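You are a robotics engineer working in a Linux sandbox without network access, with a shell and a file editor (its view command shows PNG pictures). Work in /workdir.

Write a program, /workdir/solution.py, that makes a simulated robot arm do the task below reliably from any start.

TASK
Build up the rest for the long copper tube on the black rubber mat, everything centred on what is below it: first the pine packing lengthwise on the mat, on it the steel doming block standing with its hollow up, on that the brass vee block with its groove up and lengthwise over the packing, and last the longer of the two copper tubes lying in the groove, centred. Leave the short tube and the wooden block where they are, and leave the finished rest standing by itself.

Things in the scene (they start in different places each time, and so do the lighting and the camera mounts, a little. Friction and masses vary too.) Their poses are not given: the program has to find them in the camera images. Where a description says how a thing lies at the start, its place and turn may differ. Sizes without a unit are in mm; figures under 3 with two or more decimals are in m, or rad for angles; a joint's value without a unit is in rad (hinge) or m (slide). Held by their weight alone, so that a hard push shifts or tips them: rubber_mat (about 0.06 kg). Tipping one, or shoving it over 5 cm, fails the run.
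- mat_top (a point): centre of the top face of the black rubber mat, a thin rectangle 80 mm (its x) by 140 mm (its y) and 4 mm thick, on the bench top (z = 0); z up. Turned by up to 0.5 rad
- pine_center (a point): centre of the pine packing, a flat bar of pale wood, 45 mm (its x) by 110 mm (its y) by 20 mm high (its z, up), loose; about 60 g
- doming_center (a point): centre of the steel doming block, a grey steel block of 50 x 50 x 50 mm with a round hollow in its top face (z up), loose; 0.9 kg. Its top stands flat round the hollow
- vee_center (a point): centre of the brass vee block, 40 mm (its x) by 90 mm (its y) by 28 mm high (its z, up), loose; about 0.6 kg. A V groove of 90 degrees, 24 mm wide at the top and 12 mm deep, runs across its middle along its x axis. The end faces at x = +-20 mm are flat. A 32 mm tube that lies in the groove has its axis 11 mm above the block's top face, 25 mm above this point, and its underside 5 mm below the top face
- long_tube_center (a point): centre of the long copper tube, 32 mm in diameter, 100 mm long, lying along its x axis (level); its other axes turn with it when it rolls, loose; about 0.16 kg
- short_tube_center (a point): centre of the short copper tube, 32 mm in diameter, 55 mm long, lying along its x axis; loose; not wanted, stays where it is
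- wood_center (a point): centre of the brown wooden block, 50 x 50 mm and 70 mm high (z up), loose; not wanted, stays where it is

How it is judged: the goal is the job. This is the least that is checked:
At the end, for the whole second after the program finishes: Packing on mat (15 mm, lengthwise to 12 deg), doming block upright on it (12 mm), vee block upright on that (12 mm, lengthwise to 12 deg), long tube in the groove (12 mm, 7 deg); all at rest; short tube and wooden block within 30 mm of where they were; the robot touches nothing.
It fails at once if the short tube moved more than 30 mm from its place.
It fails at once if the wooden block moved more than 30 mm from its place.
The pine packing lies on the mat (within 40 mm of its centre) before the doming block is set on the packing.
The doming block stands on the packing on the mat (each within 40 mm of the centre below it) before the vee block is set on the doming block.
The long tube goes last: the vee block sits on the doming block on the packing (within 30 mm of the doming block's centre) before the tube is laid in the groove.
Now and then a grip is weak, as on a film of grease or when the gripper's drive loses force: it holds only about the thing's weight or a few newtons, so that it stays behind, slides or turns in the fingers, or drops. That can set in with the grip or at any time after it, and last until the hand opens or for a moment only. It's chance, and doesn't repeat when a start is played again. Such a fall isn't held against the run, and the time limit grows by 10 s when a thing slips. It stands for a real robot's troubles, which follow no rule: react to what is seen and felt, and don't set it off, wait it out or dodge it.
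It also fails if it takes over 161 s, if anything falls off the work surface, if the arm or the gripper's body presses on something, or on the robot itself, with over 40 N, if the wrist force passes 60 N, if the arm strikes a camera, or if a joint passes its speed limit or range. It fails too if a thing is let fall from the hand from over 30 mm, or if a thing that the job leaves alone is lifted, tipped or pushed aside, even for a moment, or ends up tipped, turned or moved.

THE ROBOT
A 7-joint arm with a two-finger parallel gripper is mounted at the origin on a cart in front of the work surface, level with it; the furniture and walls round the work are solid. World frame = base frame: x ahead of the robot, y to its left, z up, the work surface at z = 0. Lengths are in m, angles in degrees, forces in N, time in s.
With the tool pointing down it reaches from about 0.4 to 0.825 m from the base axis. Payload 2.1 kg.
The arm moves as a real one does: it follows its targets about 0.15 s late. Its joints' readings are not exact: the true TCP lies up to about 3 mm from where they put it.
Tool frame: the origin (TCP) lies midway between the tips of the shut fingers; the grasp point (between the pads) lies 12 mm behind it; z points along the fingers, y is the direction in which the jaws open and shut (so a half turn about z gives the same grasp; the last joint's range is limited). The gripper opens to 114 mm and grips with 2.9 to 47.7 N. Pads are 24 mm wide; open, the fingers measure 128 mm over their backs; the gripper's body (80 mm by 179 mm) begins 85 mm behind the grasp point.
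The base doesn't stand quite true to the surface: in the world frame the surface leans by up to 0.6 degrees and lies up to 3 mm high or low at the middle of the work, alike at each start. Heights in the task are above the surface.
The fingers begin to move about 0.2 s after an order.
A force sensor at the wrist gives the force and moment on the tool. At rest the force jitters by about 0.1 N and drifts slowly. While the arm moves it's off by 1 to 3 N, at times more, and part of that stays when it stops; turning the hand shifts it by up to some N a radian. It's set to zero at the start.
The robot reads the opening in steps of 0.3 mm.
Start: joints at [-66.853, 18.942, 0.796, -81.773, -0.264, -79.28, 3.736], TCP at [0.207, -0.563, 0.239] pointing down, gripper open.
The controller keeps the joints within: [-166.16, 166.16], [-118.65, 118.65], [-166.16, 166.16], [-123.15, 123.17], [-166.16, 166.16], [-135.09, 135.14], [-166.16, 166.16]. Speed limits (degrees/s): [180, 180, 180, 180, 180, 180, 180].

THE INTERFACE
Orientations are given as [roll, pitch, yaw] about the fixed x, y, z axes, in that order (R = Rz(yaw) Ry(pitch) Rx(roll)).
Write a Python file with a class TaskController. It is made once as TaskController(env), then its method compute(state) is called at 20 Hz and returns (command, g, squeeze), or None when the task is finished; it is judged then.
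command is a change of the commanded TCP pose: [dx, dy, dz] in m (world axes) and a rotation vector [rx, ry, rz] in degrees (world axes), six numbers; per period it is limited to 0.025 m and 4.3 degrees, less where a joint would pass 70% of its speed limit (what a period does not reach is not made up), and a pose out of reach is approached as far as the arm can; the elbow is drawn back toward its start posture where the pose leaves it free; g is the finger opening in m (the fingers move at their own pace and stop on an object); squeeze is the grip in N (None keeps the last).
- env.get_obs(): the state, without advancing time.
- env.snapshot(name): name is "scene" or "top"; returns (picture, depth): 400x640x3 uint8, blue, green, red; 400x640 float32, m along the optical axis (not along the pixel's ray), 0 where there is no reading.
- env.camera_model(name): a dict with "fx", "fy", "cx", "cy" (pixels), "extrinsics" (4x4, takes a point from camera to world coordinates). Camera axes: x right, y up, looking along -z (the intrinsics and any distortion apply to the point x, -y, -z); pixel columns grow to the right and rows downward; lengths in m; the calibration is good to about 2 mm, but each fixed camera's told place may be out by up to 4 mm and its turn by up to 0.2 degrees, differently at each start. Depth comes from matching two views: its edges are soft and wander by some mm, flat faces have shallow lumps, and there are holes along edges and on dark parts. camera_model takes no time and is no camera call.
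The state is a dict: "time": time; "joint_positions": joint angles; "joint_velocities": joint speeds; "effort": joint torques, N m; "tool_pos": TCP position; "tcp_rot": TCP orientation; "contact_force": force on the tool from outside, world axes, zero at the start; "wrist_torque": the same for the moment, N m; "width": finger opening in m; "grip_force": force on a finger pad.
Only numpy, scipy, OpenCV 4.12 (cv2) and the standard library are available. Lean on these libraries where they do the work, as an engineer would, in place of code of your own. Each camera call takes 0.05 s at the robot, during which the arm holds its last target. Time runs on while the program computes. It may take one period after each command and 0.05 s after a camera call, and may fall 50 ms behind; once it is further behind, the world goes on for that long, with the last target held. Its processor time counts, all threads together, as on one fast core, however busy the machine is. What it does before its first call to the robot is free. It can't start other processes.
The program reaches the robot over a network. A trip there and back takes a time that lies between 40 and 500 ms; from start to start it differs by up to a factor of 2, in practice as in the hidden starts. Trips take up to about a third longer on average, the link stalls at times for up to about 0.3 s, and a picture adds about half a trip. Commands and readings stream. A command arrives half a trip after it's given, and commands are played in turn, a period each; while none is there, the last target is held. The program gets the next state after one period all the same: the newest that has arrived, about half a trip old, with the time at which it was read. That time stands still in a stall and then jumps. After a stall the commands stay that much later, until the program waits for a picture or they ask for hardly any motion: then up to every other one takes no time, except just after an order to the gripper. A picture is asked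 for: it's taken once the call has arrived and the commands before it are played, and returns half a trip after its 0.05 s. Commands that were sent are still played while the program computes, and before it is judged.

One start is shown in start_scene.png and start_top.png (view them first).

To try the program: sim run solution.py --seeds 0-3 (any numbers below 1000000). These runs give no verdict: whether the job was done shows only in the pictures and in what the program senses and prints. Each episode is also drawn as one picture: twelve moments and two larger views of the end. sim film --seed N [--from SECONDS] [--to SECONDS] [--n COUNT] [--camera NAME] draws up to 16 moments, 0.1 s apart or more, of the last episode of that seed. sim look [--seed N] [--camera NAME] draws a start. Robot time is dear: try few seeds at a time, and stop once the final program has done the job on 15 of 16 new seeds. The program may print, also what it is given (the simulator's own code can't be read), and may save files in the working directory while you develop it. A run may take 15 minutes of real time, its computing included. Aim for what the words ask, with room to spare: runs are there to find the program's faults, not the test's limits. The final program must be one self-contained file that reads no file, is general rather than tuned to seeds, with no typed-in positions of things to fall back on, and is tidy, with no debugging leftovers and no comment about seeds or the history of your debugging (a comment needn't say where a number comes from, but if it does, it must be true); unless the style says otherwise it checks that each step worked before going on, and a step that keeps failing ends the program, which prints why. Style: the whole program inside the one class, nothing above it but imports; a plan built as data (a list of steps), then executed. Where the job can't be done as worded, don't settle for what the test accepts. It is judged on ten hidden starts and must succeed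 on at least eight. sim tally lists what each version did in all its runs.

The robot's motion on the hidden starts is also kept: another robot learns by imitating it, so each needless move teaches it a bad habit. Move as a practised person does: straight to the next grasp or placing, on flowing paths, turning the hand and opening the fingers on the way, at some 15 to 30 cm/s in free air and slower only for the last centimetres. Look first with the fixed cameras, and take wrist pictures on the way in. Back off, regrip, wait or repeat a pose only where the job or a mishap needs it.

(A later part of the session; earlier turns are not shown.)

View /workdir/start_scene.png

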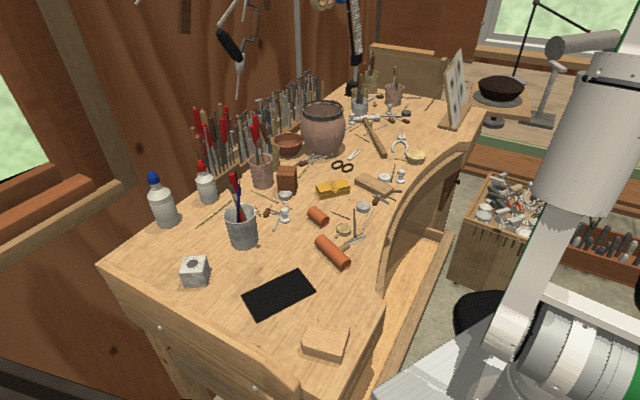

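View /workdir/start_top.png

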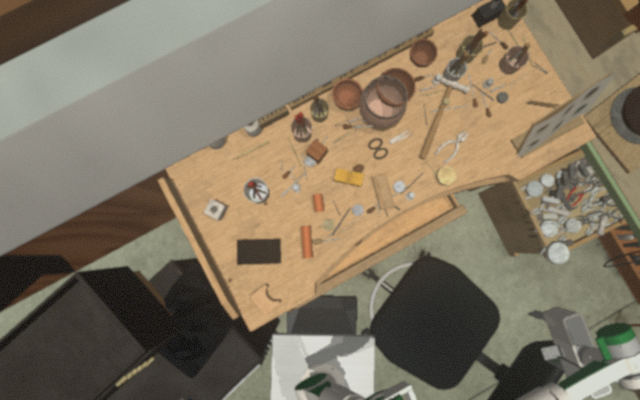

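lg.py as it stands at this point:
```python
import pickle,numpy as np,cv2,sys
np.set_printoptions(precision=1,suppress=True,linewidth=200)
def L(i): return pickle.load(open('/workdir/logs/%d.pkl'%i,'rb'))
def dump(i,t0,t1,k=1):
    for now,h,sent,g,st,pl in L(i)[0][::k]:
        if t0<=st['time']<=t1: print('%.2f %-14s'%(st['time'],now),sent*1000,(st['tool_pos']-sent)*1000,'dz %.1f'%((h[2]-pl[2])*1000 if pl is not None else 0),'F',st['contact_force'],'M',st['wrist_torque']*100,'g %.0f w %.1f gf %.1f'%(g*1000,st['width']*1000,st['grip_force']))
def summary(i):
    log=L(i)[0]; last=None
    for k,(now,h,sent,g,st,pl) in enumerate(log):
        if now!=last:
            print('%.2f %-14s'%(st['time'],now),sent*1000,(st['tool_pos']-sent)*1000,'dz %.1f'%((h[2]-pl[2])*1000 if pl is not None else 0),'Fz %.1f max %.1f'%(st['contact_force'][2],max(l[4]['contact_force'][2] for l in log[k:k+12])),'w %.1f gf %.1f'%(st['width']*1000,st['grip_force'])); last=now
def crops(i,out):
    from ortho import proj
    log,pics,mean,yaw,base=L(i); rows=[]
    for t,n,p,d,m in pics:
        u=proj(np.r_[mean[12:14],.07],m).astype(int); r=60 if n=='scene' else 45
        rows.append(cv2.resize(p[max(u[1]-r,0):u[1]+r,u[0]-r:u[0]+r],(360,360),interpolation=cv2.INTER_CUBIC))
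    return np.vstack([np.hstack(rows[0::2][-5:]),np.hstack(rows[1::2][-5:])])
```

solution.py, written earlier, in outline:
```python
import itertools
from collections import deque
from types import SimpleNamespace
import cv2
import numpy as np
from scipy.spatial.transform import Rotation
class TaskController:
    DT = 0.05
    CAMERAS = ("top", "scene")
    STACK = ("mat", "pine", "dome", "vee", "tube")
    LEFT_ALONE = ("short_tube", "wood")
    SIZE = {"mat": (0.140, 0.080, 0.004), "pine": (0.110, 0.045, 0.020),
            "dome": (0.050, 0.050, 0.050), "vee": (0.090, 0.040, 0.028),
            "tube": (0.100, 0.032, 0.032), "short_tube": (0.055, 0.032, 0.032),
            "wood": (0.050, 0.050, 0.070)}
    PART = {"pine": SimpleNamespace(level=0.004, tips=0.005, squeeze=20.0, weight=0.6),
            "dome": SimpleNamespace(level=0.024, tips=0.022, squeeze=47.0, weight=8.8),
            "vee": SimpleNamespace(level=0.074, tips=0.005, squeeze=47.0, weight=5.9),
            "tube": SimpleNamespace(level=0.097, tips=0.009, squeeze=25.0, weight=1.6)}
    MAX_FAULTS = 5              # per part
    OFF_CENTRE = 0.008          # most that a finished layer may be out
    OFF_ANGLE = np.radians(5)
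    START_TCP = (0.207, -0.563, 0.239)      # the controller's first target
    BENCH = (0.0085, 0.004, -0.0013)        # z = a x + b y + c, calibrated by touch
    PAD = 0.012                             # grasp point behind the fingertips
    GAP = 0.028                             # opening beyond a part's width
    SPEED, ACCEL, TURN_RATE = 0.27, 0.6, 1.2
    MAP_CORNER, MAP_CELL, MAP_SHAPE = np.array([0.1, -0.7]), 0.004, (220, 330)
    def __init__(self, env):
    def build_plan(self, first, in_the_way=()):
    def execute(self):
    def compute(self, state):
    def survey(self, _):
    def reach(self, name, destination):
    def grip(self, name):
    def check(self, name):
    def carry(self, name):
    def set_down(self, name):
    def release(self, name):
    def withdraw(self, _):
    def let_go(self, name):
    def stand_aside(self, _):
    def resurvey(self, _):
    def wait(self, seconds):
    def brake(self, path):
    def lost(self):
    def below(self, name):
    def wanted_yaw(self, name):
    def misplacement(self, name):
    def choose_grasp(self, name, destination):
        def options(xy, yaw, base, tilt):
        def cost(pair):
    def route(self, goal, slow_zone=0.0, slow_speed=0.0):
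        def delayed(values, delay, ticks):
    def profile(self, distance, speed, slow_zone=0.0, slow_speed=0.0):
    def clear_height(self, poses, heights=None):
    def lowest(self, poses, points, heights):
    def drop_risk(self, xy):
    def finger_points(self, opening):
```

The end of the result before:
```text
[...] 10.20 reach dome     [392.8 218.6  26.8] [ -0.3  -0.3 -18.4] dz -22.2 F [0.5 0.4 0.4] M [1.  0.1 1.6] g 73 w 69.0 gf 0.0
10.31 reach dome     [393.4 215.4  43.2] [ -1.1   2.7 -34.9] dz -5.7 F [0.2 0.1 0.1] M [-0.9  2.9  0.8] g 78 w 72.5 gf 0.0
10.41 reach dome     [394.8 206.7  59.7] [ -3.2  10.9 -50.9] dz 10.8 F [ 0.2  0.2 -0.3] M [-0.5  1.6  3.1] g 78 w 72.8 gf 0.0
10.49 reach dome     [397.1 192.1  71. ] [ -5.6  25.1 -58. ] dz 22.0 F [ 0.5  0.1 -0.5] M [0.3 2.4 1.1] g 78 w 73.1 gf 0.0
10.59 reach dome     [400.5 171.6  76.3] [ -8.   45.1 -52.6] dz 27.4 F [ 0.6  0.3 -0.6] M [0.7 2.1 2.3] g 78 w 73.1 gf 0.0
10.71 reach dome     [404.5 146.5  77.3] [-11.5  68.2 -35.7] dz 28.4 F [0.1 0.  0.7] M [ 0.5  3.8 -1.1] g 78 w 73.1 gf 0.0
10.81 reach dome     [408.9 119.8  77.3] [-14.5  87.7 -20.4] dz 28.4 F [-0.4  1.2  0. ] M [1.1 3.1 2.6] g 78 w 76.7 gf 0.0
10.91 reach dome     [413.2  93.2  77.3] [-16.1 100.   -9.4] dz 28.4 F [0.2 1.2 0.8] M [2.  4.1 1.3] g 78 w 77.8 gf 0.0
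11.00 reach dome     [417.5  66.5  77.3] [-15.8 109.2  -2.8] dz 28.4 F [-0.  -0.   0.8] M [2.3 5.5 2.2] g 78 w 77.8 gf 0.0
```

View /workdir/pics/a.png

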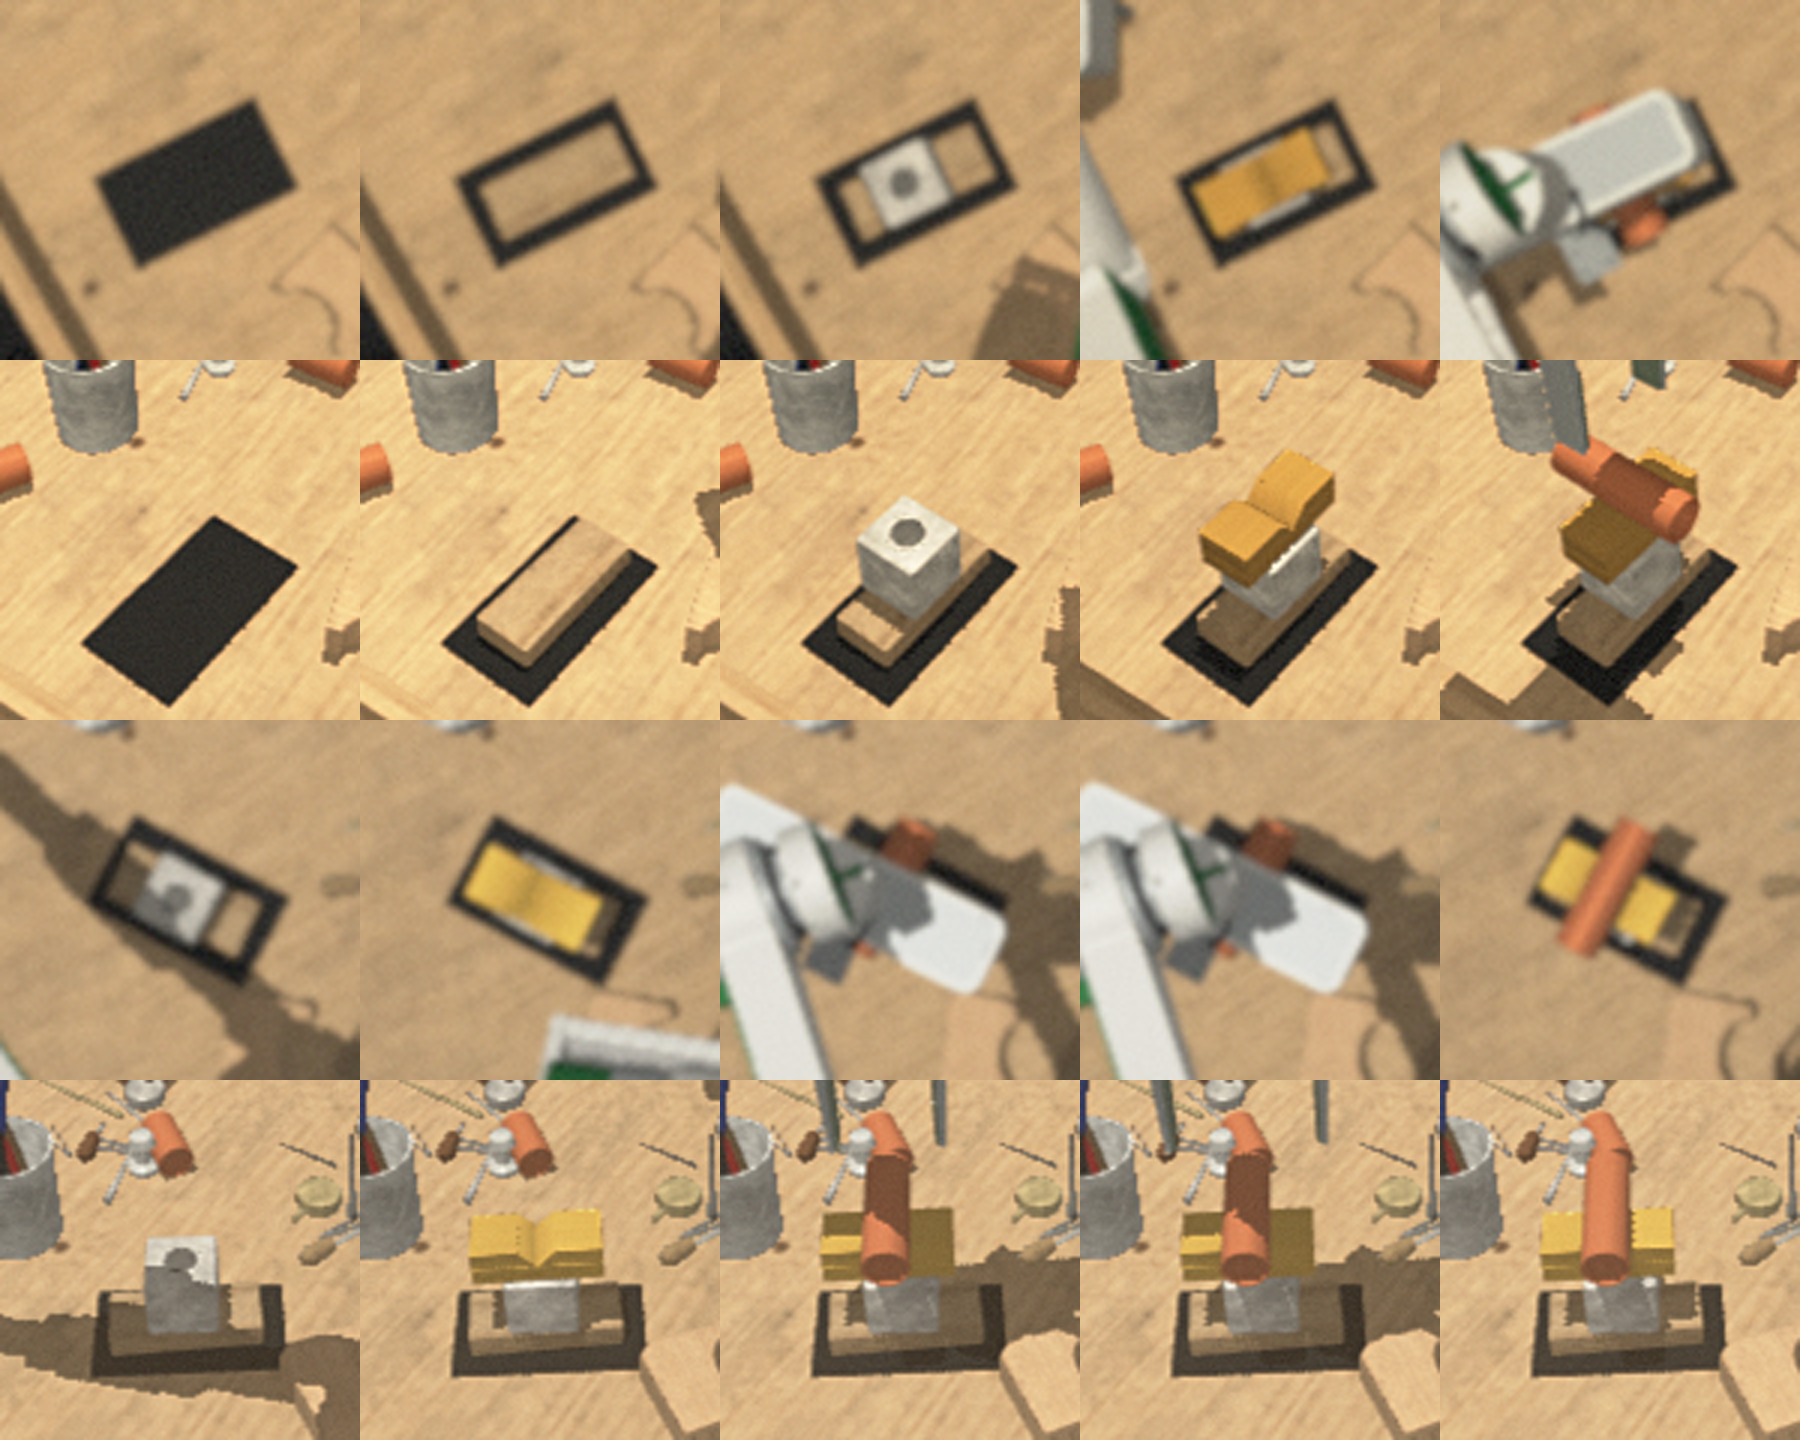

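```bash
cd /workdir; python3 -c "
from lg import *
dump(0,12.9,16.8,1); dump(0,32.3,34.2,2)"
cat > rv.py <<'E'
from lg import *
from solution import TaskController as T
class Env:
    def camera_model(s,n): return s.m[n]
def views(i,k):
    log,pics,mean,yaw,base=L(i); e=Env(); e.m={p[1]:p[4] for p in pics}; c=T(e); c.mean=mean.copy(); c.yaw=dict(yaw); c.base=dict(base)
    pr=pics[0::2][k],pics[1::2][k]
    return c,[c.make_view(j,p[2],p[3]) for j,p in enumerate(pr)],[p[2] for p in pr]
def overlay(c,v,img,name,base,pose,f=6,r=40):
    o=np.r_[pose[:2],c.bench(pose[:2])+base]; R=c.rot_z(pose[2]); e=c.visible_edges(name,(v.eye-o)@R)
    im=cv2.resize(img,None,fx=f,fy=f,interpolation=cv2.INTER_CUBIC)
    for a,b in ((c.project(v,e@R.T+o)+.5)*f-.5).round().astype(int): cv2.line(im,tuple(a),tuple(b),(0,255,0),1)
    u=(c.project(v,o)*f).astype(int); return im[u[1]-r*f:u[1]+r*f,u[0]-r*f:u[0]+r*f]
E
python3 - <<'E'
from rv import *
rows=[]
for i,k,n in((1,-1,'tube'),(0,3,'vee'),(0,-1,'tube')):
    c,vs,ims=views(i,k); row=[]
    for v,im in zip(vs,ims):
        b=c.PART[n].level; p,w=c.match_shape(vs,n,b,c.xy('vee')); q=c.fit_edges(v,n,b,p); print(n,len(w),(p[:2]-c.xy('vee'))*1000,(q[:2]-c.camera_jacobian(v,np.r_[q[:2],b])@c.mean-c.xy('vee'))*1000,np.degrees([q[2],c.yaw['mat']]))
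        row.append(overlay(c,v,im,n,b,q))
    rows.append(np.vstack(row))
cv2.imwrite('pics/a.png',np.hstack(rows))
E
```

View /workdir/pics/a.png

```text
13.19 carry dome     [440.4 -74.6  24.1] [-1.  -1.2 -0.3] dz -24.8 F [0.3 0.4 0.7] M [-19.4   3.8   4.4] g 0 w 50.0 gf 46.7
13.23 carry dome     [440.4 -74.6  24.3] [-1.  -1.2 -0.5] dz -24.6 F [0.3 0.3 0.8] M [-21.3   6.    2.6] g 0 w 50.0 gf 46.7
13.28 carry dome     [440.4 -74.6  25.1] [-1.  -1.2 -1.3] dz -23.8 F [0.3 0.3 0.7] M [-21.6   5.5   2.5] g 0 w 50.0 gf 46.7
13.35 carry dome     [440.4 -74.6  27. ] [-1.  -1.2 -3.2] dz -21.9 F [0.4 0.4 0.9] M [-21.5   7.1   3.9] g 0 w 50.0 gf 46.7
13.40 carry dome     [440.4 -74.6  30.3] [-1.  -1.2 -6.5] dz -18.6 F [0.4 0.3 0.9] M [-21.    6.2   4.3] g 0 w 50.0 gf 46.7
13.45 carry dome     [440.4 -74.6  35.1] [ -1.   -1.2 -11.3] dz -13.9 F [0.4 0.2 0.8] M [-19.6   5.3   4.2] g 0 w 50.0 gf 46.7
13.50 carry dome     [440.5 -74.4  41.3] [ -1.   -1.5 -17.5] dz -7.6 F [0.3 0.3 0.8] M [-19.6   4.7   4.4] g 0 w 50.0 gf 46.7
13.55 carry dome     [440.6 -73.4  48.9] [ -1.2  -2.5 -25.1] dz 0.0 F [0.4 0.4 0.8] M [-21.3   5.2   3.3] g 0 w 50.0 gf 46.7
13.61 carry dome     [441.  -71.1  57.1] [ -1.6  -4.7 -33.3] dz 8.2 F [0.5 0.4 0.8] M [-19.4   4.9   3.2] g 0 w 50.0 gf 46.7
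13.64 carry dome     [441.6 -67.4  65. ] [ -2.2  -8.5 -41.2] dz 16.1 F [0.4 0.3 0.7] M [-22.8   3.9   2.6] g 0 w 50.0 gf 46.7
13.71 carry dome     [442.4 -62.1  71.6] [ -3.  -13.6 -47.7] dz 22.7 F [ 2.  -0.6 -8. ] M [-40.7 -21.9   4.7] g 0 w 50.0 gf 46.7
13.73 carry dome     [443.3 -55.4  76.8] [ -4.4 -19.3 -52.7] dz 27.9 F [ 2.8  0.6 -9.6] M [-11.6 -27.7   2.4] g 0 w 50.0 gf 46.7
13.80 carry dome     [444.3 -47.1  80.4] [ -9.3 -25.  -53.8] dz 31.5 F [  1.    0.4 -10.7] M [-7.   5.3  3.6] g 0 w 50.0 gf 46.7
13.84 carry dome     [445.3 -37.4  82.6] [-12.6 -33.2 -52.5] dz 33.7 F [  0.4   2.7 -10.7] M [22.8 17.   2.6] g 0 w 50.0 gf 46.7
13.89 carry dome     [446.3 -26.2  83.6] [-13.5 -44.1 -47.7] dz 34.7 F [ -0.6   1.3 -10.8] M [10.1 26.1  3.1] g 0 w 50.0 gf 46.7
13.96 carry dome     [447.  -13.8  83.9] [-10.  -57.  -37.2] dz 35.0 F [ 0.5  2.  -6.6] M [-6.   5.   4.8] g 0 w 49.7 gf 47.0
14.00 carry dome     [447.3  -0.6  83.9] [ -7.3 -69.9 -30.9] dz 35.0 F [ 3.9 -0.7 -6.1] M [-28.1 -62.2   5.2] g 0 w 49.7 gf 47.0
14.06 carry dome     [447.3  12.7  83.9] [ -6.8 -78.8 -22.2] dz 35.0 F [ 0.9  0.3 -7.5] M [-8.8  4.   5. ] g 0 w 49.7 gf 47.0
14.10 carry dome     [446.9  26.1  83.9] [ -6.2 -87.6 -17.3] dz 35.0 F [ 0.7  1.6 -8.1] M [4.3 4.7 4. ] g 0 w 49.7 gf 47.0
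14.15 carry dome     [446.1  39.4  83.9] [ -4.8 -95.2 -12.3] dz 35.0 F [ 1.4  0.2 -7.7] M [-16.5   6.    3.2] g 0 w 49.7 gf 47.0
14.19 carry dome     [444.9  52.6  83.9] [  -2.7 -102.4   -9.1] dz 35.0 F [ 1.8 -0.6 -6.6] M [-20.6   5.8   2.5] g 0 w 49.7 gf 47.0
14.26 carry dome     [443.3  65.8  83.9] [   0.6 -103.    -5.7] dz 35.0 F [ 0.8 -0.4 -7. ] M [-14.4  -2.7   1.1] g 0 w 49.7 gf 47.0
14.31 carry dome     [441.3  78.9  83.9] [   3.4 -104.8   -4.4] dz 35.0 F [ 1.1  0.3 -8.3] M [-8.2 -2.1  2.6] g 0 w 49.7 gf 47.0
14.36 carry dome     [438.9  91.9  83.9] [   6.3 -105.6   -3.8] dz 35.0 F [ 0.3  0.7 -8.4] M [-3.4  0.3  2.7] g 0 w 49.7 gf 47.0
14.39 carry dome     [436.1 104.9  83.9] [   9.4 -110.    -3.5] dz 35.0 F [ 0.7  0.7 -8.1] M [-3.5  4.4  3.2] g 0 w 49.7 gf 47.0
14.45 carry dome     [432.9 117.8  83.9] [  13.2 -107.6   -3. ] dz 35.0 F [ 0.2  2.  -9.2] M [ 1.  -4.   3.6] g 0 w 49.7 gf 47.0
14.51 carry dome     [429.3 130.6  83.9] [  16.9 -104.9   -2.6] dz 35.0 F [ 0.9  1.8 -9.6] M [ 3.4 -4.2  3.5] g 0 w 49.7 gf 47.0
14.54 carry dome     [425.3 143.4  83.9] [  20.7 -108.8   -2.4] dz 35.0 F [ 0.9  1.5 -8.9] M [ 2.2 -2.7  2.8] g 0 w 49.7 gf 47.0
14.61 carry dome     [421.  155.9  83.9] [  24.1 -103.6   -2. ] dz 35.0 F [ 1.4  1.3 -8.7] M [ 1.4 -3.   3.7] g 0 w 49.7 gf 47.0
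14.64 carry dome     [416.5 167.9  83.9] [  28.  -106.7   -1.8] dz 35.0 F [ 1.1  1.2 -8.2] M [ 2.7 -2.6  2.4] g 0 w 49.7 gf 47.0
14.71 carry dome     [412.  178.8  83.9] [ 30.5 -99.8  -1.3] dz 35.0 F [ 0.8  1.2 -8.5] M [ 2.8 -0.4  1.8] g 0 w 49.7 gf 47.0
14.76 carry dome     [407.9 188.3  83.9] [ 32.7 -96.2  -1.1] dz 35.0 F [ 1.8  1.2 -8.8] M [ 3.1 -9.3  2.1] g 0 w 49.7 gf 47.0
14.80 carry dome     [404.2 196.4  83.8] [ 34.1 -93.4  -0.9] dz 34.8 F [ 1.5  0.5 -8.7] M [ 1.9 -3.2  2.1] g 0 w 49.7 gf 47.0
14.86 carry dome     [401.  203.1  83. ] [ 33.5 -85.   -0.2] dz 34.1 F [ 0.8  0.5 -7.7] M [ 3.1 -2.4  0.6] g 0 w 49.7 gf 47.0
14.90 carry dome     [398.4 208.4  81.2] [ 33.2 -79.5   1.6] dz 32.3 F [ 0.9 -0.1 -8.7] M [ 4.3 -3.1  2.9] g 0 w 49.7 gf 47.0
14.96 carry dome     [396.4 212.2  78.1] [ 30.6 -68.5   4.7] dz 29.2 F [ 0.2 -0.2 -9.2] M [ 4.9 -0.4  1.5] g 0 w 49.7 gf 47.0
15.00 carry dome     [395.1 214.7  74.2] [ 28.3 -60.6   8.6] dz 25.2 F [ 1.1 -0.1 -7.9] M [ 2.8 -2.7  2.3] g 0 w 49.7 gf 47.0
15.04 carry dome     [394.4 216.1  70.4] [ 25.2 -51.6  12.4] dz 21.5 F [ 0.6  0.4 -8.7] M [ 5.9 -1.8  2. ] g 0 w 49.7 gf 47.0
15.10 carry dome     [394.2 216.5  67.6] [ 19.8 -38.1  15.2] dz 18.6 F [-0.7  1.4 -8.4] M [33.9 13.5  0.8] g 0 w 49.7 gf 47.0
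15.15 carry dome     [394.1 216.6  65.8] [ 15.7 -28.7  16.9] dz 16.9 F [-0.2  0.8 -8.8] M [19.8  6.4  1.7] g 0 w 49.7 gf 47.0
15.20 carry dome     [394.1 216.6  64.6] [ 11.9 -21.   17.6] dz 15.7 F [-0.3  0.4 -9.3] M [10.9  7.6  1.9] g 0 w 49.7 gf 47.0
15.25 set_down dome  [394.1 216.6  63.6] [  8.6 -14.3  17.8] dz 14.7 F [-0.5  1.2 -9.2] M [17.1 11.  -0. ] g 0 w 49.7 gf 47.0
15.30 set_down dome  [394.1 216.6  62.6] [ 6.2 -9.  17.8] dz 13.7 F [-0.8  1.5 -8.5] M [13.8 12.8  2. ] g 0 w 49.7 gf 47.0
15.35 set_down dome  [394.1 216.6  61.6] [ 4.7 -4.8 16.8] dz 12.7 F [ 0.4  0.7 -8.1] M [16.7  5.1  0.7] g 0 w 49.7 gf 47.0
15.40 set_down dome  [394.1 216.6  60.6] [ 3.4 -2.1 14.9] dz 11.7 F [ 0.5  1.1 -8.2] M [18.1  1.7  2.7] g 0 w 49.7 gf 47.0
15.45 set_down dome  [394.1 216.6  59.6] [ 2.  -0.9 12.7] dz 10.7 F [-0.4  0.7 -8.8] M [11.1  5.3  1. ] g 0 w 49.7 gf 47.0
15.49 set_down dome  [394.1 216.6  58.6] [ 1.2 -0.6 11.2] dz 9.7 F [-0.3  0.3 -9.1] M [5.7 9.6 1.4] g 0 w 49.7 gf 47.0
15.53 set_down dome  [394.1 216.6  57.6] [ 0.8 -0.6 10.2] dz 8.7 F [-0.3  0.5 -9.3] M [2.6 6.1 0.8] g 0 w 49.7 gf 47.0
15.61 set_down dome  [394.1 216.6  56.6] [ 0.8 -0.5  8.6] dz 7.7 F [-0.   0.2 -9.2] M [0.9 2.7 0.7] g 0 w 49.7 gf 47.0
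15.65 set_down dome  [394.1 216.6  55.6] [ 0.8 -0.3  8.5] dz 6.7 F [-0.1  0.3 -9.1] M [ 3.9  2.4 -0.1] g 0 w 49.7 gf 47.0
15.70 set_down dome  [394.1 216.6  54.6] [ 0.9 -0.3  8.3] dz 5.7 F [-0.1 -0.1 -9.1] M [2.8 1.4 1.2] g 0 w 49.7 gf 47.0
15.75 set_down dome  [394.1 216.6  53.6] [ 0.8 -0.3  8.2] dz 4.7 F [-0.1  0.6 -9.3] M [2.6 0.6 0.9] g 0 w 49.7 gf 47.0
15.81 set_down dome  [394.1 216.6  52.6] [ 0.7 -0.3  8.2] dz 3.7 F [ 0.   0.4 -8.9] M [1.9 2.7 1.8] g 0 w 49.7 gf 47.0
15.86 set_down dome  [394.1 216.6  51.7] [ 0.7 -0.2  8.2] dz 2.7 F [-0.3  0.3 -8.8] M [1.5 1.8 0.1] g 0 w 49.7 gf 47.0
15.90 set_down dome  [394.1 216.6  50.9] [ 0.7 -0.   8.2] dz 2.0 F [-0.   0.3 -9. ] M [2.6 1.  1.7] g 0 w 49.7 gf 47.0
15.95 set_down dome  [394.1 216.6  50.3] [0.5 0.1 7.9] dz 1.4 F [-0.   0.2 -8.7] M [3.2 1.8 3. ] g 0 w 49.7 gf 47.0
16.00 set_down dome  [394.1 216.6  49.8] [0.4 0.2 7.3] dz 0.9 F [-0.  -0.1 -8.7] M [1.9 1.4 2.3] g 0 w 49.7 gf 47.0
16.04 set_down dome  [394.1 216.6  49.4] [0.3 0.3 6.9] dz 0.4 F [-0.2  0.1 -8.9] M [2.2 0.3 2. ] g 0 w 49.7 gf 47.0
16.11 set_down dome  [394.1 216.6  54.3] [0.3 0.4 1. ] dz 5.4 F [-0.5 -0.2 -3.5] M [-6.   1.3 -0.5] g 0 w 49.7 gf 47.0
16.14 release dome   [394.1 216.6  54.3] [0.2 0.5 0.9] dz 5.4 F [-0.9  0.4  0. ] M [-3.9 -1.9  0.1] g 78 w 49.7 gf 47.0
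16.21 release dome   [394.1 216.6  54.3] [0.2 0.5 0.7] dz 5.4 F [-2.2  0.6  7.4] M [-12.   16.6  -2.9] g 78 w 49.7 gf 47.0
16.25 release dome   [394.1 216.6  54.3] [0.2 0.6 0.6] dz 5.4 F [-3.7  0.4 11.9] M [-26.6  45.3  -6.7] g 78 w 49.7 gf 47.0
16.31 release dome   [394.1 216.6  54.3] [0.2 0.6 0.5] dz 5.4 F [-5.   0.2 16.5] M [-40.2  68.4  -8.7] g 78 w 49.7 gf 47.0
16.36 release dome   [394.1 216.6  54.3] [0.2 0.7 0.5] dz 5.4 F [-5.9 -0.1 19.4] M [-50.1  88.1  -8.3] g 78 w 49.7 gf 47.0
16.40 release dome   [394.1 216.6  54.3] [0.2 0.7 0.5] dz 5.4 F [-6.4 -0.3 21.2] M [-58.   99.1 -10.9] g 78 w 49.7 gf 47.0
16.45 release dome   [394.1 216.6  54.3] [0.2 0.7 0.5] dz 5.4 F [-6.2 -0.2 20.5] M [-56.2  96.3 -11.2] g 78 w 49.7 gf 47.0
16.51 reach vee      [394.1 216.6  54.3] [0.2 0.6 0.6] dz -27.6 F [-4.3 -0.  14.1] M [-36.3  55.3  -6.7] g 78 w 49.7 gf 47.0
16.55 reach vee      [394.1 216.6  54.5] [0.2 0.6 0.4] dz -27.4 F [-3.5  0.5 12. ] M [-25.9  35.7  -5.1] g 78 w 49.7 gf 47.0
16.59 reach vee      [394.1 216.6  55.3] [ 0.2  0.6 -0.3] dz -26.6 F [-2.8  0.6 11.2] M [-17.5  24.2  -2.5] g 78 w 49.7 gf 47.0
16.64 reach vee      [394.1 216.6  57.1] [ 0.4  0.7 -2.8] dz -24.8 F [-0.   0.2 -1.2] M [1.3 3.7 0.2] g 78 w 51.2 gf 0.0
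16.71 reach vee      [394.1 216.6  60.4] [ 1.1  0.4 -5.8] dz -21.5 F [-0.2  0.1  0.5] M [-1.6  2.6  1.6] g 78 w 58.0 gf 0.0
16.76 reach vee      [394.1 216.6  65.1] [  1.9   0.4 -10.5] dz -16.8 F [-0.2  0.2  0.7] M [0.3 3.  0.9] g 78 w 64.5 gf 0.0
32.39 set_down tube  [394.9 216.9 109. ] [0.5 0.1 5.2] dz 0.1 F [ 0.4  6.7 -1.1] M [ 4.5  2.  11.2] g 0 w 31.7 gf 25.0
32.48 set_down tube  [394.9 216.9 108.5] [0.4 0.  3.9] dz -0.4 F [ 0.   6.7 -1. ] M [ 6.1  2.5 10.6] g 0 w 31.7 gf 25.0
32.59 set_down tube  [394.9 216.9 108. ] [ 0.4 -0.   2.6] dz -0.9 F [ 0.1  6.5 -0.6] M [ 4.6  2.7 11. ] g 0 w 31.7 gf 25.0
32.69 set_down tube  [394.9 216.9 107.5] [ 1.1 -1.   2.4] dz -1.4 F [0.2 6.1 0.5] M [-3.9  0.4 11.2] g 0 w 31.7 gf 25.0
32.78 set_down tube  [394.9 216.9 107. ] [ 1.6 -2.3  1.9] dz -1.9 F [0.3 6.2 0.2] M [-4.5 -3.6 12.5] g 0 w 31.7 gf 25.0
32.89 set_down tube  [394.9 216.9 106.5] [ 1.8 -3.   1.8] dz -2.4 F [0.7 6.  1. ] M [-12.1  -4.4  12.5] g 0 w 31.7 gf 25.0
32.98 set_down tube  [394.9 216.9 106. ] [ 1.9 -3.4  2. ] dz -2.9 F [0.7 5.7 1.3] M [-16.   -8.2  12.1] g 0 w 31.7 gf 25.0
33.08 set_down tube  [394.9 216.9 106.6] [ 1.9 -3.6  1. ] dz -2.3 F [1.3 4.5 2.9] M [-36.2 -20.8  13.2] g 0 w 31.7 gf 25.0
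33.18 release tube   [394.9 216.9 106.6] [ 1.2 -2.7  0.4] dz -2.3 F [1.3 4.6 2.6] M [-32.  -18.3  12.4] g 60 w 31.7 gf 25.0
33.28 release tube   [394.9 216.9 106.6] [ 0.8 -2.3  0.2] dz -2.3 F [1.6 4.2 6.7] M [-39.9 -25.1  12.6] g 60 w 31.7 gf 25.0
33.39 release tube   [394.9 216.9 106.6] [ 0.8 -2.3  0.1] dz -2.3 F [1.5 4.2 9. ] M [-39.5 -26.6  13.2] g 60 w 31.7 gf 25.0
33.48 withdraw tube  [394.9 216.9 106.6] [ 0.8 -2.3  0.1] dz -2.3 F [1.5 4.1 8.1] M [-41.8 -27.1  13.5] g 60 w 31.7 gf 25.0
33.58 withdraw tube  [394.9 216.9 107.6] [ 0.6 -2.1 -1.1] dz -1.3 F [1.1 4.6 2.3] M [-32.3 -19.3  14.7] g 60 w 32.6 gf 0.8
33.67 withdraw tube  [394.9 216.9 112.9] [-1.3  1.5 -7.4] dz 4.0 F [-0.2  7.3  3.8] M [ 7.   5.1 13.2] g 60 w 40.8 gf 2.1
33.79 withdraw tube  [394.9 216.9 124. ] [ -3.9   7.4 -18.5] dz 15.1 F [-1.7  9.7  4.7] M [57.1 38.  10.8] g 60 w 56.2 gf 2.2
33.89 withdraw tube  [394.9 216.9 140.8] [ -2.5   5.6 -35.3] dz 31.9 F [-0.5  8.2  2.5] M [35.1 14.2 12.6] g 60 w 59.5 gf 1.1
33.99 withdraw tube  [394.9 216.9 159.5] [ -2.2   0.9 -53.4] dz 50.6 F [0.5 5.8 0.2] M [ 2.5  3.4 12. ] g 60 w 60.1 gf 0.0
34.09 withdraw tube  [394.9 216.9 174.3] [ -0.9  -2.  -63.4] dz 65.4 F [-0.   6.2 -0.5] M [ 3.6  3.4 11.7] g 60 w 60.1 gf 0.0
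34.19 withdraw tube  [394.9 216.9 183.1] [ -0.4  -1.1 -60.4] dz 74.2 F [-0.3  5.9 -0.6] M [ 3.2  0.2 11.3] g 60 w 60.1 gf 0.0
tube 2 [5. 5.] [7.  3.3] [152.9  61.9]
tube 2 [5. 5.] [5.9 3. ] [152.9  61.9]
vee 2 [-7. -1.] [0.3 0.8] [118.3 115.7]
vee 2 [-7. -1.] [-0.4 -0.9] [117.8 115.7]
tube 1 [ 2. -1.] [-1.5  6.8] [ 40.  115.7]
tube 1 [ 2. -1.] [ 4.2 -0.7] [ 23.9 115.7]
```

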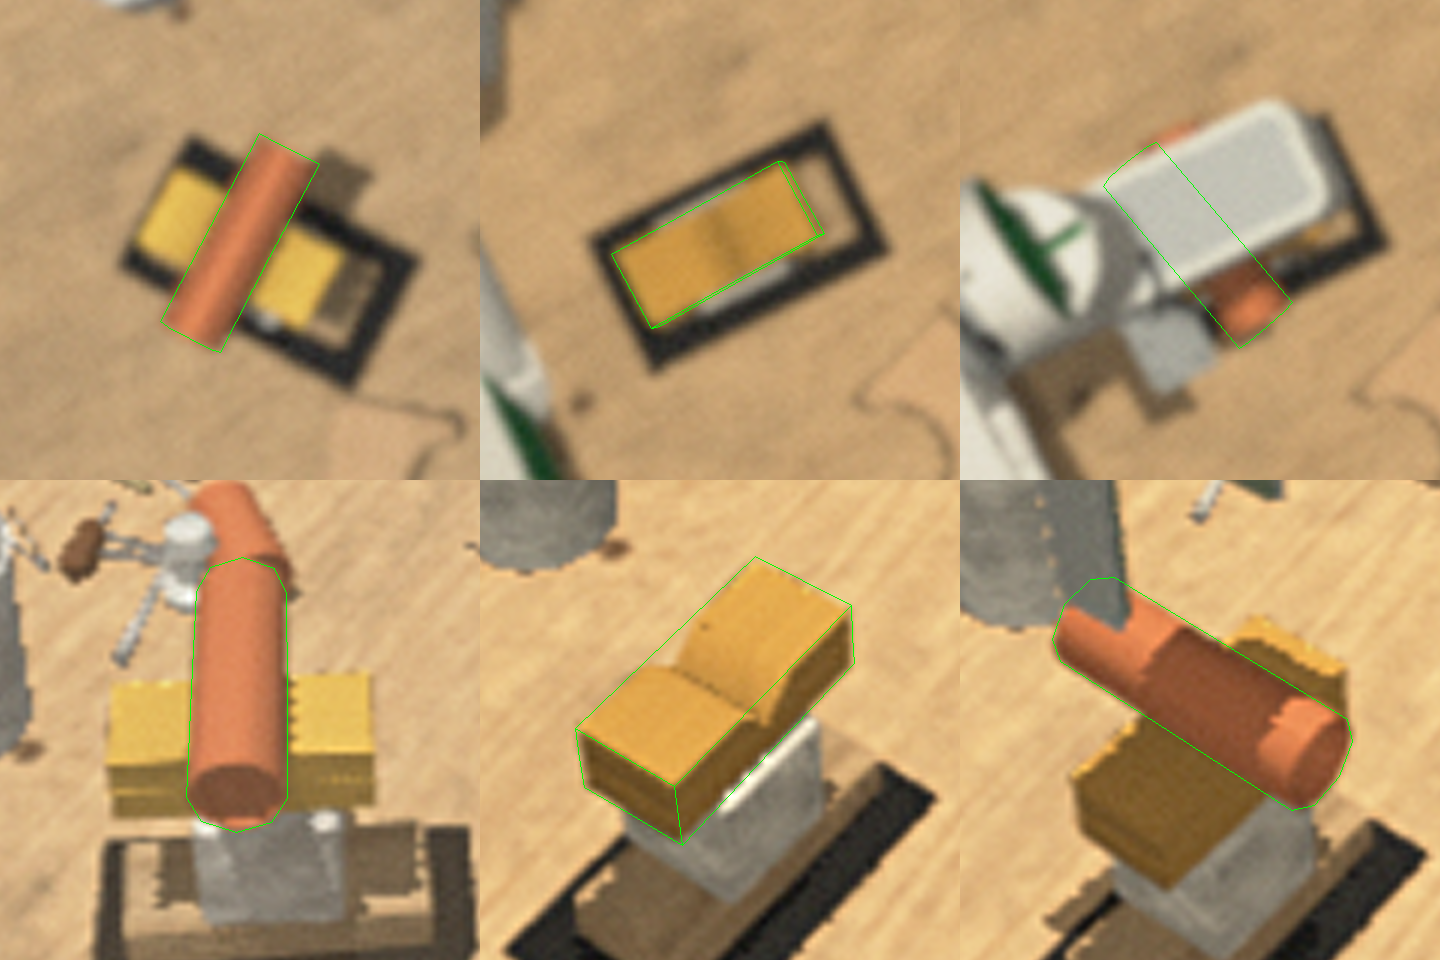

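```bash
cd /workdir; python3 -c "
from lg import *
dump(1,27.5,30.2,2); dump(1,31.2,34.6,2); dump(1,24.4,25.8,2);"
python3 - <<'E'
from rv import *
c,vs,ims=views(1,0); row=[]
for n in('tube','vee','dome','pine','mat'):
  r=[]
  for v,im in zip(vs,ims):
    p,w=c.match_shape(vs,n,0,None); q=c.fit_edges(v,n,0,p); print(n,q[:2]*1000,(q[:2]-c.camera_jacobian(v,np.r_[q[:2],0])@c.mean)*1000,np.degrees(q[2]))
    r.append(overlay(c,v,im,n,0,q,6,30))
  row.append(np.vstack(r))
cv2.imwrite('pics/a.png',np.hstack(row))
E
```

View /workdir/pics/a.png

```text
27.52 reach tube     [ 669.9 -137.8   26.4] [-46.7  55.3  99.6] dz -82.6 F [-6.4 -9.9  0.9] M [-33.5  25.1  13.3] g 60 w 60.1 gf 0.0
27.62 reach tube     [ 669.9 -137.8   19.4] [-30.   34.7  95.4] dz -89.6 F [ -7.4 -10.7   1.1] M [-34.8  25.9  11.1] g 60 w 60.1 gf 0.0
27.73 reach tube     [ 669.9 -137.8   14.8] [-17.7  17.3  84.1] dz -94.1 F [ -7.5 -11.1  -0.2] M [-40.2  24.2  12.3] g 60 w 60.1 gf 0.0
27.83 reach tube     [ 669.9 -137.8   12.9] [-8.3  5.6 65.4] dz -96.0 F [ -7.2 -10.2   0.2] M [-36.3  24.4  11.1] g 60 w 60.1 gf 0.0
27.93 grip tube      [ 669.9 -137.8   12.8] [-3.6  0.  47.7] dz -96.1 F [ -7.3 -11.7  -0.6] M [-38.4  29.6  12.2] g 0 w 60.1 gf 0.0
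28.03 grip tube      [ 669.9 -137.8   12.8] [ 1.3 -1.7 30.3] dz -96.1 F [ -6.6 -10.5   0.4] M [-36.5  25.8  12.9] g 0 w 60.1 gf 0.0
29.20 carry tube     [ 669.9 -137.8   13.1] [ 0.4 -0.2 -0.3] dz -95.9 F [ -7.2 -10.4   1.8] M [-31.9  28.8  11.4] g 0 w 31.7 gf 25.0
29.30 carry tube     [ 669.9 -137.8   15.9] [ 0.4 -0.2 -3.2] dz -93.0 F [ -7.2 -10.3   2. ] M [-32.9  28.2  11.7] g 0 w 31.7 gf 25.0
29.40 carry tube     [ 669.9 -137.8   24.3] [  0.4  -0.2 -11.5] dz -84.6 F [ -7.2 -10.4   2.5] M [-33.4  27.7  12.8] g 0 w 31.7 gf 25.0
29.50 carry tube     [ 669.7 -137.5   38.7] [  0.6  -0.4 -25.9] dz -70.3 F [ -7.2 -10.1   3.4] M [-31.4  26.6  12.3] g 0 w 31.7 gf 25.0
29.60 carry tube     [ 667.6 -135.    58.3] [  2.8  -3.  -45.6] dz -50.6 F [ -7.2 -10.3   4.3] M [-29.1  27.   13.1] g 0 w 31.7 gf 25.0
29.69 carry tube     [ 661.8 -128.2   80.2] [  7.1  -9.3 -67.3] dz -28.7 F [ -7.  -10.5  -2.8] M [-32.9  22.4  11.7] g 0 w 31.7 gf 25.0
29.78 carry tube     [ 652.2 -116.8  102.1] [ 12.6 -19.6 -84.3] dz -6.8 F [-7.7 -9.6 -2. ] M [-31.4  28.1  10.9] g 0 w 31.7 gf 25.0
29.88 carry tube     [ 638.6 -100.8  122. ] [ 26.1 -35.6 -89.6] dz 13.1 F [ -7.  -10.6  -2.5] M [-34.2  27.6  13.2] g 0 w 31.7 gf 25.0
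29.99 carry tube     [622.1 -81.3 136.8] [ 43.8 -54.7 -81.4] dz 27.9 F [-6.7 -9.3 -2.4] M [-31.3  22.8  14. ] g 0 w 31.7 gf 25.0
30.10 carry tube     [604.7 -60.7 145.7] [ 55.8 -69.3 -65.6] dz 36.7 F [ -8.4 -11.2  -0.8] M [-36.2  31.1  13.8] g 0 w 31.7 gf 25.0
30.15 carry tube     [587.2 -40.1 148.9] [ 71.4 -84.8 -57.1] dz 39.9 F [ -7.2 -10.7  -0.9] M [-38.   15.3  12.8] g 0 w 31.7 gf 25.0
30.15 carry tube     [569.8 -19.5 149.2] [  88.9 -105.4  -57.4] dz 40.2 F [ -7.2 -10.7  -0.9] M [-38.   15.3  12.8] g 0 w 31.7 gf 25.0
31.20 carry tube     [433.7 141.1 146.4] [ 71.6 -79.6   4.6] dz 37.5 F [-7.7 -3.2 -1.1] M [-10.9  26.7   6.1] g 0 w 31.7 gf 25.0
31.30 carry tube     [430.7 144.6 138.8] [ 57.1 -62.5  12.2] dz 29.9 F [-7.  -1.2 -2. ] M [-4.6 24.6  5.6] g 0 w 31.7 gf 25.0
31.39 carry tube     [430.2 145.2 130.2] [ 42.3 -46.1  21. ] dz 21.2 F [-7.5 -2.2 -1.3] M [-7.6 24.6  5.8] g 0 w 31.7 gf 25.0
31.49 carry tube     [430.2 145.2 125.7] [ 27.3 -28.9  25.5] dz 16.8 F [-7.4 -1.4 -0.8] M [-3.9 25.   4.8] g 0 w 31.7 gf 25.0
31.58 set_down tube  [430.2 145.2 123.5] [ 16.2 -16.7  27.4] dz 14.6 F [-6.7 -1.  -1.4] M [-0.8 25.   3.9] g 0 w 31.7 gf 25.0
31.70 set_down tube  [430.2 145.2 121.5] [ 6.3 -6.8 26.4] dz 12.6 F [-6.2 -0.6 -0.9] M [ 0.1 25.5  2.8] g 0 w 31.7 gf 25.0
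31.80 set_down tube  [430.2 145.2 119.5] [ 3.  -2.4 22.5] dz 10.6 F [-5.4 -0.7 -1. ] M [ 0.6 22.   4.9] g 0 w 31.7 gf 25.0
31.82 set_down tube  [430.2 145.2 117.5] [ 2.8 -2.1 23.4] dz 8.6 F [-5.1 -0.6 -0.7] M [-1.3 21.5  2.8] g 0 w 31.7 gf 25.0
32.00 set_down tube  [430.2 145.2 116.5] [ 2.4 -0.6 12.2] dz 7.6 F [-5.4 -0.9 -1.7] M [-3.5 21.   2.1] g 0 w 31.7 gf 25.0
32.08 set_down tube  [430.2 145.2 114.5] [ 1.9 -0.2 11. ] dz 5.6 F [-5.4 -0.8 -1.4] M [-4.4 21.4  3. ] g 0 w 31.7 gf 25.0
32.18 set_down tube  [430.2 145.2 112.5] [ 1.3 -0.  10.2] dz 3.6 F [-5.3 -1.  -1.2] M [-1.4 19.7  1.2] g 0 w 31.7 gf 25.0
32.30 set_down tube  [430.2 145.2 110.9] [0.8 0.3 9.3] dz 1.9 F [-5.1 -1.  -1.5] M [-2.4 19.7  3.8] g 0 w 31.7 gf 25.0
32.39 set_down tube  [430.2 145.2 109.8] [0.4 0.6 8.6] dz 0.8 F [-5.4 -0.8 -1.3] M [-1.5 18.6  4.6] g 0 w 31.7 gf 25.0
32.50 set_down tube  [430.2 145.2 109. ] [0.3 0.7 7.7] dz 0.1 F [-5.4 -0.5 -1.3] M [-2.7 19.3  2.7] g 0 w 31.7 gf 25.0
32.60 set_down tube  [430.2 145.2 108.5] [0.3 0.6 6.3] dz -0.4 F [-5.4 -1.3 -1.2] M [-4.4 20.5  3. ] g 0 w 31.7 gf 25.0
32.70 set_down tube  [430.2 145.2 108. ] [0.3 0.3 4.8] dz -0.9 F [-5.2 -0.9 -1.1] M [-2.6 19.5  3.1] g 0 w 31.7 gf 25.0
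32.80 set_down tube  [430.2 145.2 107.5] [0.3 0.1 3.6] dz -1.4 F [-5.5 -1.1 -1.2] M [-2.8 20.3  3.3] g 0 w 31.7 gf 25.0
32.88 set_down tube  [430.2 145.2 107. ] [0.3 0.  2.9] dz -1.9 F [-5.4 -1.1 -1.3] M [-3.5 19.5  3.9] g 0 w 31.7 gf 25.0
32.99 set_down tube  [430.2 145.2 106.5] [ 0.3 -0.1  2.5] dz -2.4 F [-5.6 -1.1 -1.2] M [-3.8 21.7  4.6] g 0 w 31.7 gf 25.0
33.09 set_down tube  [430.2 145.2 106. ] [0.5 0.  2.4] dz -2.9 F [-5.3 -0.6 -0.9] M [ 2.2 17.3  3. ] g 0 w 31.7 gf 25.0
33.19 set_down tube  [430.2 145.2 105.5] [0.6 0.3 2.5] dz -3.4 F [-4.9 -0.4 -0.3] M [ 7.2 16.   2. ] g 0 w 31.7 gf 25.0
33.29 set_down tube  [430.2 145.2 105. ] [0.9 0.6 2.7] dz -3.9 F [-5.   0.1  0.1] M [13.8 11.8  4.4] g 0 w 31.7 gf 25.0
33.38 set_down tube  [430.2 145.2 104.5] [1.  0.8 2.9] dz -4.4 F [-4.8  0.3  0.7] M [21.6  5.5  4.2] g 0 w 31.7 gf 25.0
33.47 release tube   [430.2 145.2 106.3] [1.1 0.8 1. ] dz -2.7 F [-5.4  0.3  3.5] M [22.7 18.   2.4] g 60 w 31.7 gf 25.0
33.59 release tube   [430.2 145.2 106.3] [1.1 0.8 0.9] dz -2.7 F [-5.9  0.6  7.1] M [26.4 31.2  5.4] g 60 w 31.7 gf 25.0
33.69 release tube   [430.2 145.2 106.3] [1.1 0.8 0.9] dz -2.7 F [-6.1  0.6  8.3] M [26.3 32.7  3.9] g 60 w 31.7 gf 25.0
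33.80 release tube   [430.2 145.2 106.3] [1.1 0.8 0.9] dz -2.7 F [-6.   0.5 10. ] M [26.9 34.1  2.5] g 60 w 31.7 gf 25.0
33.88 withdraw tube  [430.2 145.2 106.5] [1.1 0.8 0.7] dz -2.5 F [-6.1  0.5 10.4] M [27.  34.   2.9] g 60 w 31.7 gf 25.0
33.99 withdraw tube  [430.2 145.2 109.2] [ 1.1  0.8 -2.1] dz 0.3 F [-5.9  0.4 10.5] M [26.  32.6  2.9] g 60 w 31.7 gf 25.0
34.09 withdraw tube  [430.2 145.2 117.4] [  1.4   0.6 -11.2] dz 8.4 F [-3.4 -0.3 -0.8] M [5.3 1.2 3.4] g 60 w 33.7 gf 0.0
34.20 withdraw tube  [430.2 145.2 131.5] [ -2.2  -3.3 -26. ] dz 22.5 F [-7.7 -3.2  4.1] M [-36.4  58.3   3.9] g 60 w 46.2 gf 2.1
34.29 withdraw tube  [430.2 145.2 150. ] [ -0.5  -5.9 -44.4] dz 41.1 F [-5.9 -2.1  1.7] M [-13.8  30.6   1.7] g 60 w 56.8 gf 0.9
34.38 withdraw tube  [430.2 145.2 167.3] [ -0.1  -4.6 -61.7] dz 58.3 F [-5.6 -2.3  2.2] M [-26.9  18.3   1.9] g 60 w 59.5 gf 1.1
34.49 withdraw tube  [430.2 145.2 179.1] [ -0.2  -3.8 -73.3] dz 70.2 F [-4.7 -2.5  0.1] M [-17.7  15.2   2. ] g 60 w 60.1 gf 0.0
34.60 withdraw tube  [430.2 145.2 185. ] [ -2.    3.  -73.4] dz 76.0 F [-6.2 -0.4 -0.1] M [ 4.8 25.   2.1] g 60 w 60.1 gf 0.0
24.43 set_down vee   [429.6 144.9  79.2] [ 0.2 -0.1  1.5] dz -2.7 F [ -7.1 -10.6  -6.1] M [-34.7  26.8  13. ] g 0 w 39.7 gf 47.0
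24.53 set_down vee   [429.6 144.9  78.7] [ 0.1 -0.1  1.6] dz -3.2 F [ -7.3 -10.5  -6. ] M [-33.9  25.1  10.9] g 0 w 39.7 gf 47.0
24.63 set_down vee   [429.6 144.9  78.2] [ 0.  -0.2  1.6] dz -3.7 F [ -7.4 -10.1  -5.4] M [-33.2  24.7  13.6] g 0 w 39.7 gf 47.0
24.73 set_down vee   [429.6 144.9  77.7] [ 0.1 -0.1  2. ] dz -4.2 F [ -7.7 -10.1  -2.5] M [-41.5  25.5  11. ] g 0 w 39.7 gf 47.0
24.82 release vee    [429.6 144.9  78.7] [ 0.  -0.2  1. ] dz -3.2 F [-7.3 -9.9 -0.4] M [-42.4  20.   12.4] g 68 w 39.7 gf 47.0
24.93 release vee    [429.6 144.9  78.7] [ 0.1 -0.1  0.9] dz -3.2 F [ -7.6 -10.    1.6] M [-50.7  25.1  11.7] g 68 w 39.7 gf 47.0
25.03 release vee    [429.6 144.9  78.7] [ 0.  -0.2  0.9] dz -3.2 F [ -7.5 -10.1   3.5] M [-53.8  22.4  11.6] g 68 w 39.7 gf 47.0
25.12 release vee    [429.6 144.9  78.7] [ 0.  -0.2  0.9] dz -3.2 F [ -7.6 -10.2   5.8] M [-55.7  20.9  10.4] g 68 w 39.7 gf 47.0
25.23 reach tube     [429.6 144.9  78.9] [ 0.1 -0.2  0.6] dz -30.1 F [ -8.3 -10.5   8.1] M [-57.8  36.    7.8] g 68 w 39.7 gf 47.0
25.33 reach tube     [429.6 144.9  81.5] [ 0.  -0.2 -2. ] dz -27.4 F [ -8.3 -10.3   6.5] M [-58.8  34.1   9. ] g 68 w 39.7 gf 47.0
25.43 reach tube     [429.6 144.9  89.5] [  0.   -0.2 -10. ] dz -19.4 F [ -8.  -10.3   6. ] M [-56.2  30.1   9.6] g 68 w 39.7 gf 47.0
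25.53 reach tube     [429.6 144.9 103.1] [  0.7   1.  -24.4] dz -5.9 F [ -7.7 -10.3   0.2] M [-29.5  29.6  12.9] g 68 w 46.2 gf 0.0
25.61 reach tube     [430.5 143.9 117.2] [  0.1   2.  -38.9] dz 8.3 F [ -7.4 -10.6  -0.3] M [-32.7  27.8  12.7] g 68 w 55.4 gf 0.0
25.73 reach tube     [434.4 139.3 126.3] [ -3.9   6.2 -48.3] dz 17.4 F [ -7.4 -10.1   0.3] M [-30.5  24.6  11.1] g 68 w 66.9 gf 0.0
tube [ 674.3 -137.2] [ 670.5 -138.5] 68.4721125463178
tube [ 663.2 -135.7] [ 669.2 -138.2] 66.4476616701889
vee [594.4 392.1] [590.6 390.5] 7.411079592371835
vee [586.9 392.3] [591.4 392.5] 8.005258046581577
dome [ 542.4 -194.2] [ 538.7 -195.5] 42.52101429857562
dome [ 533.8 -192. ] [ 539.1 -194.8] 40.993126844893425
pine [547.1 -27.8] [543.4 -29.1] 85.55595437702615
pine [537.1 -24.9] [542.1 -26.7] 89.06315057752393
mat [432. 145.] [428.3 143.6] 62.3736822941134
mat [424.4 143.7] [428.6 142.7] 61.637022271802344
```

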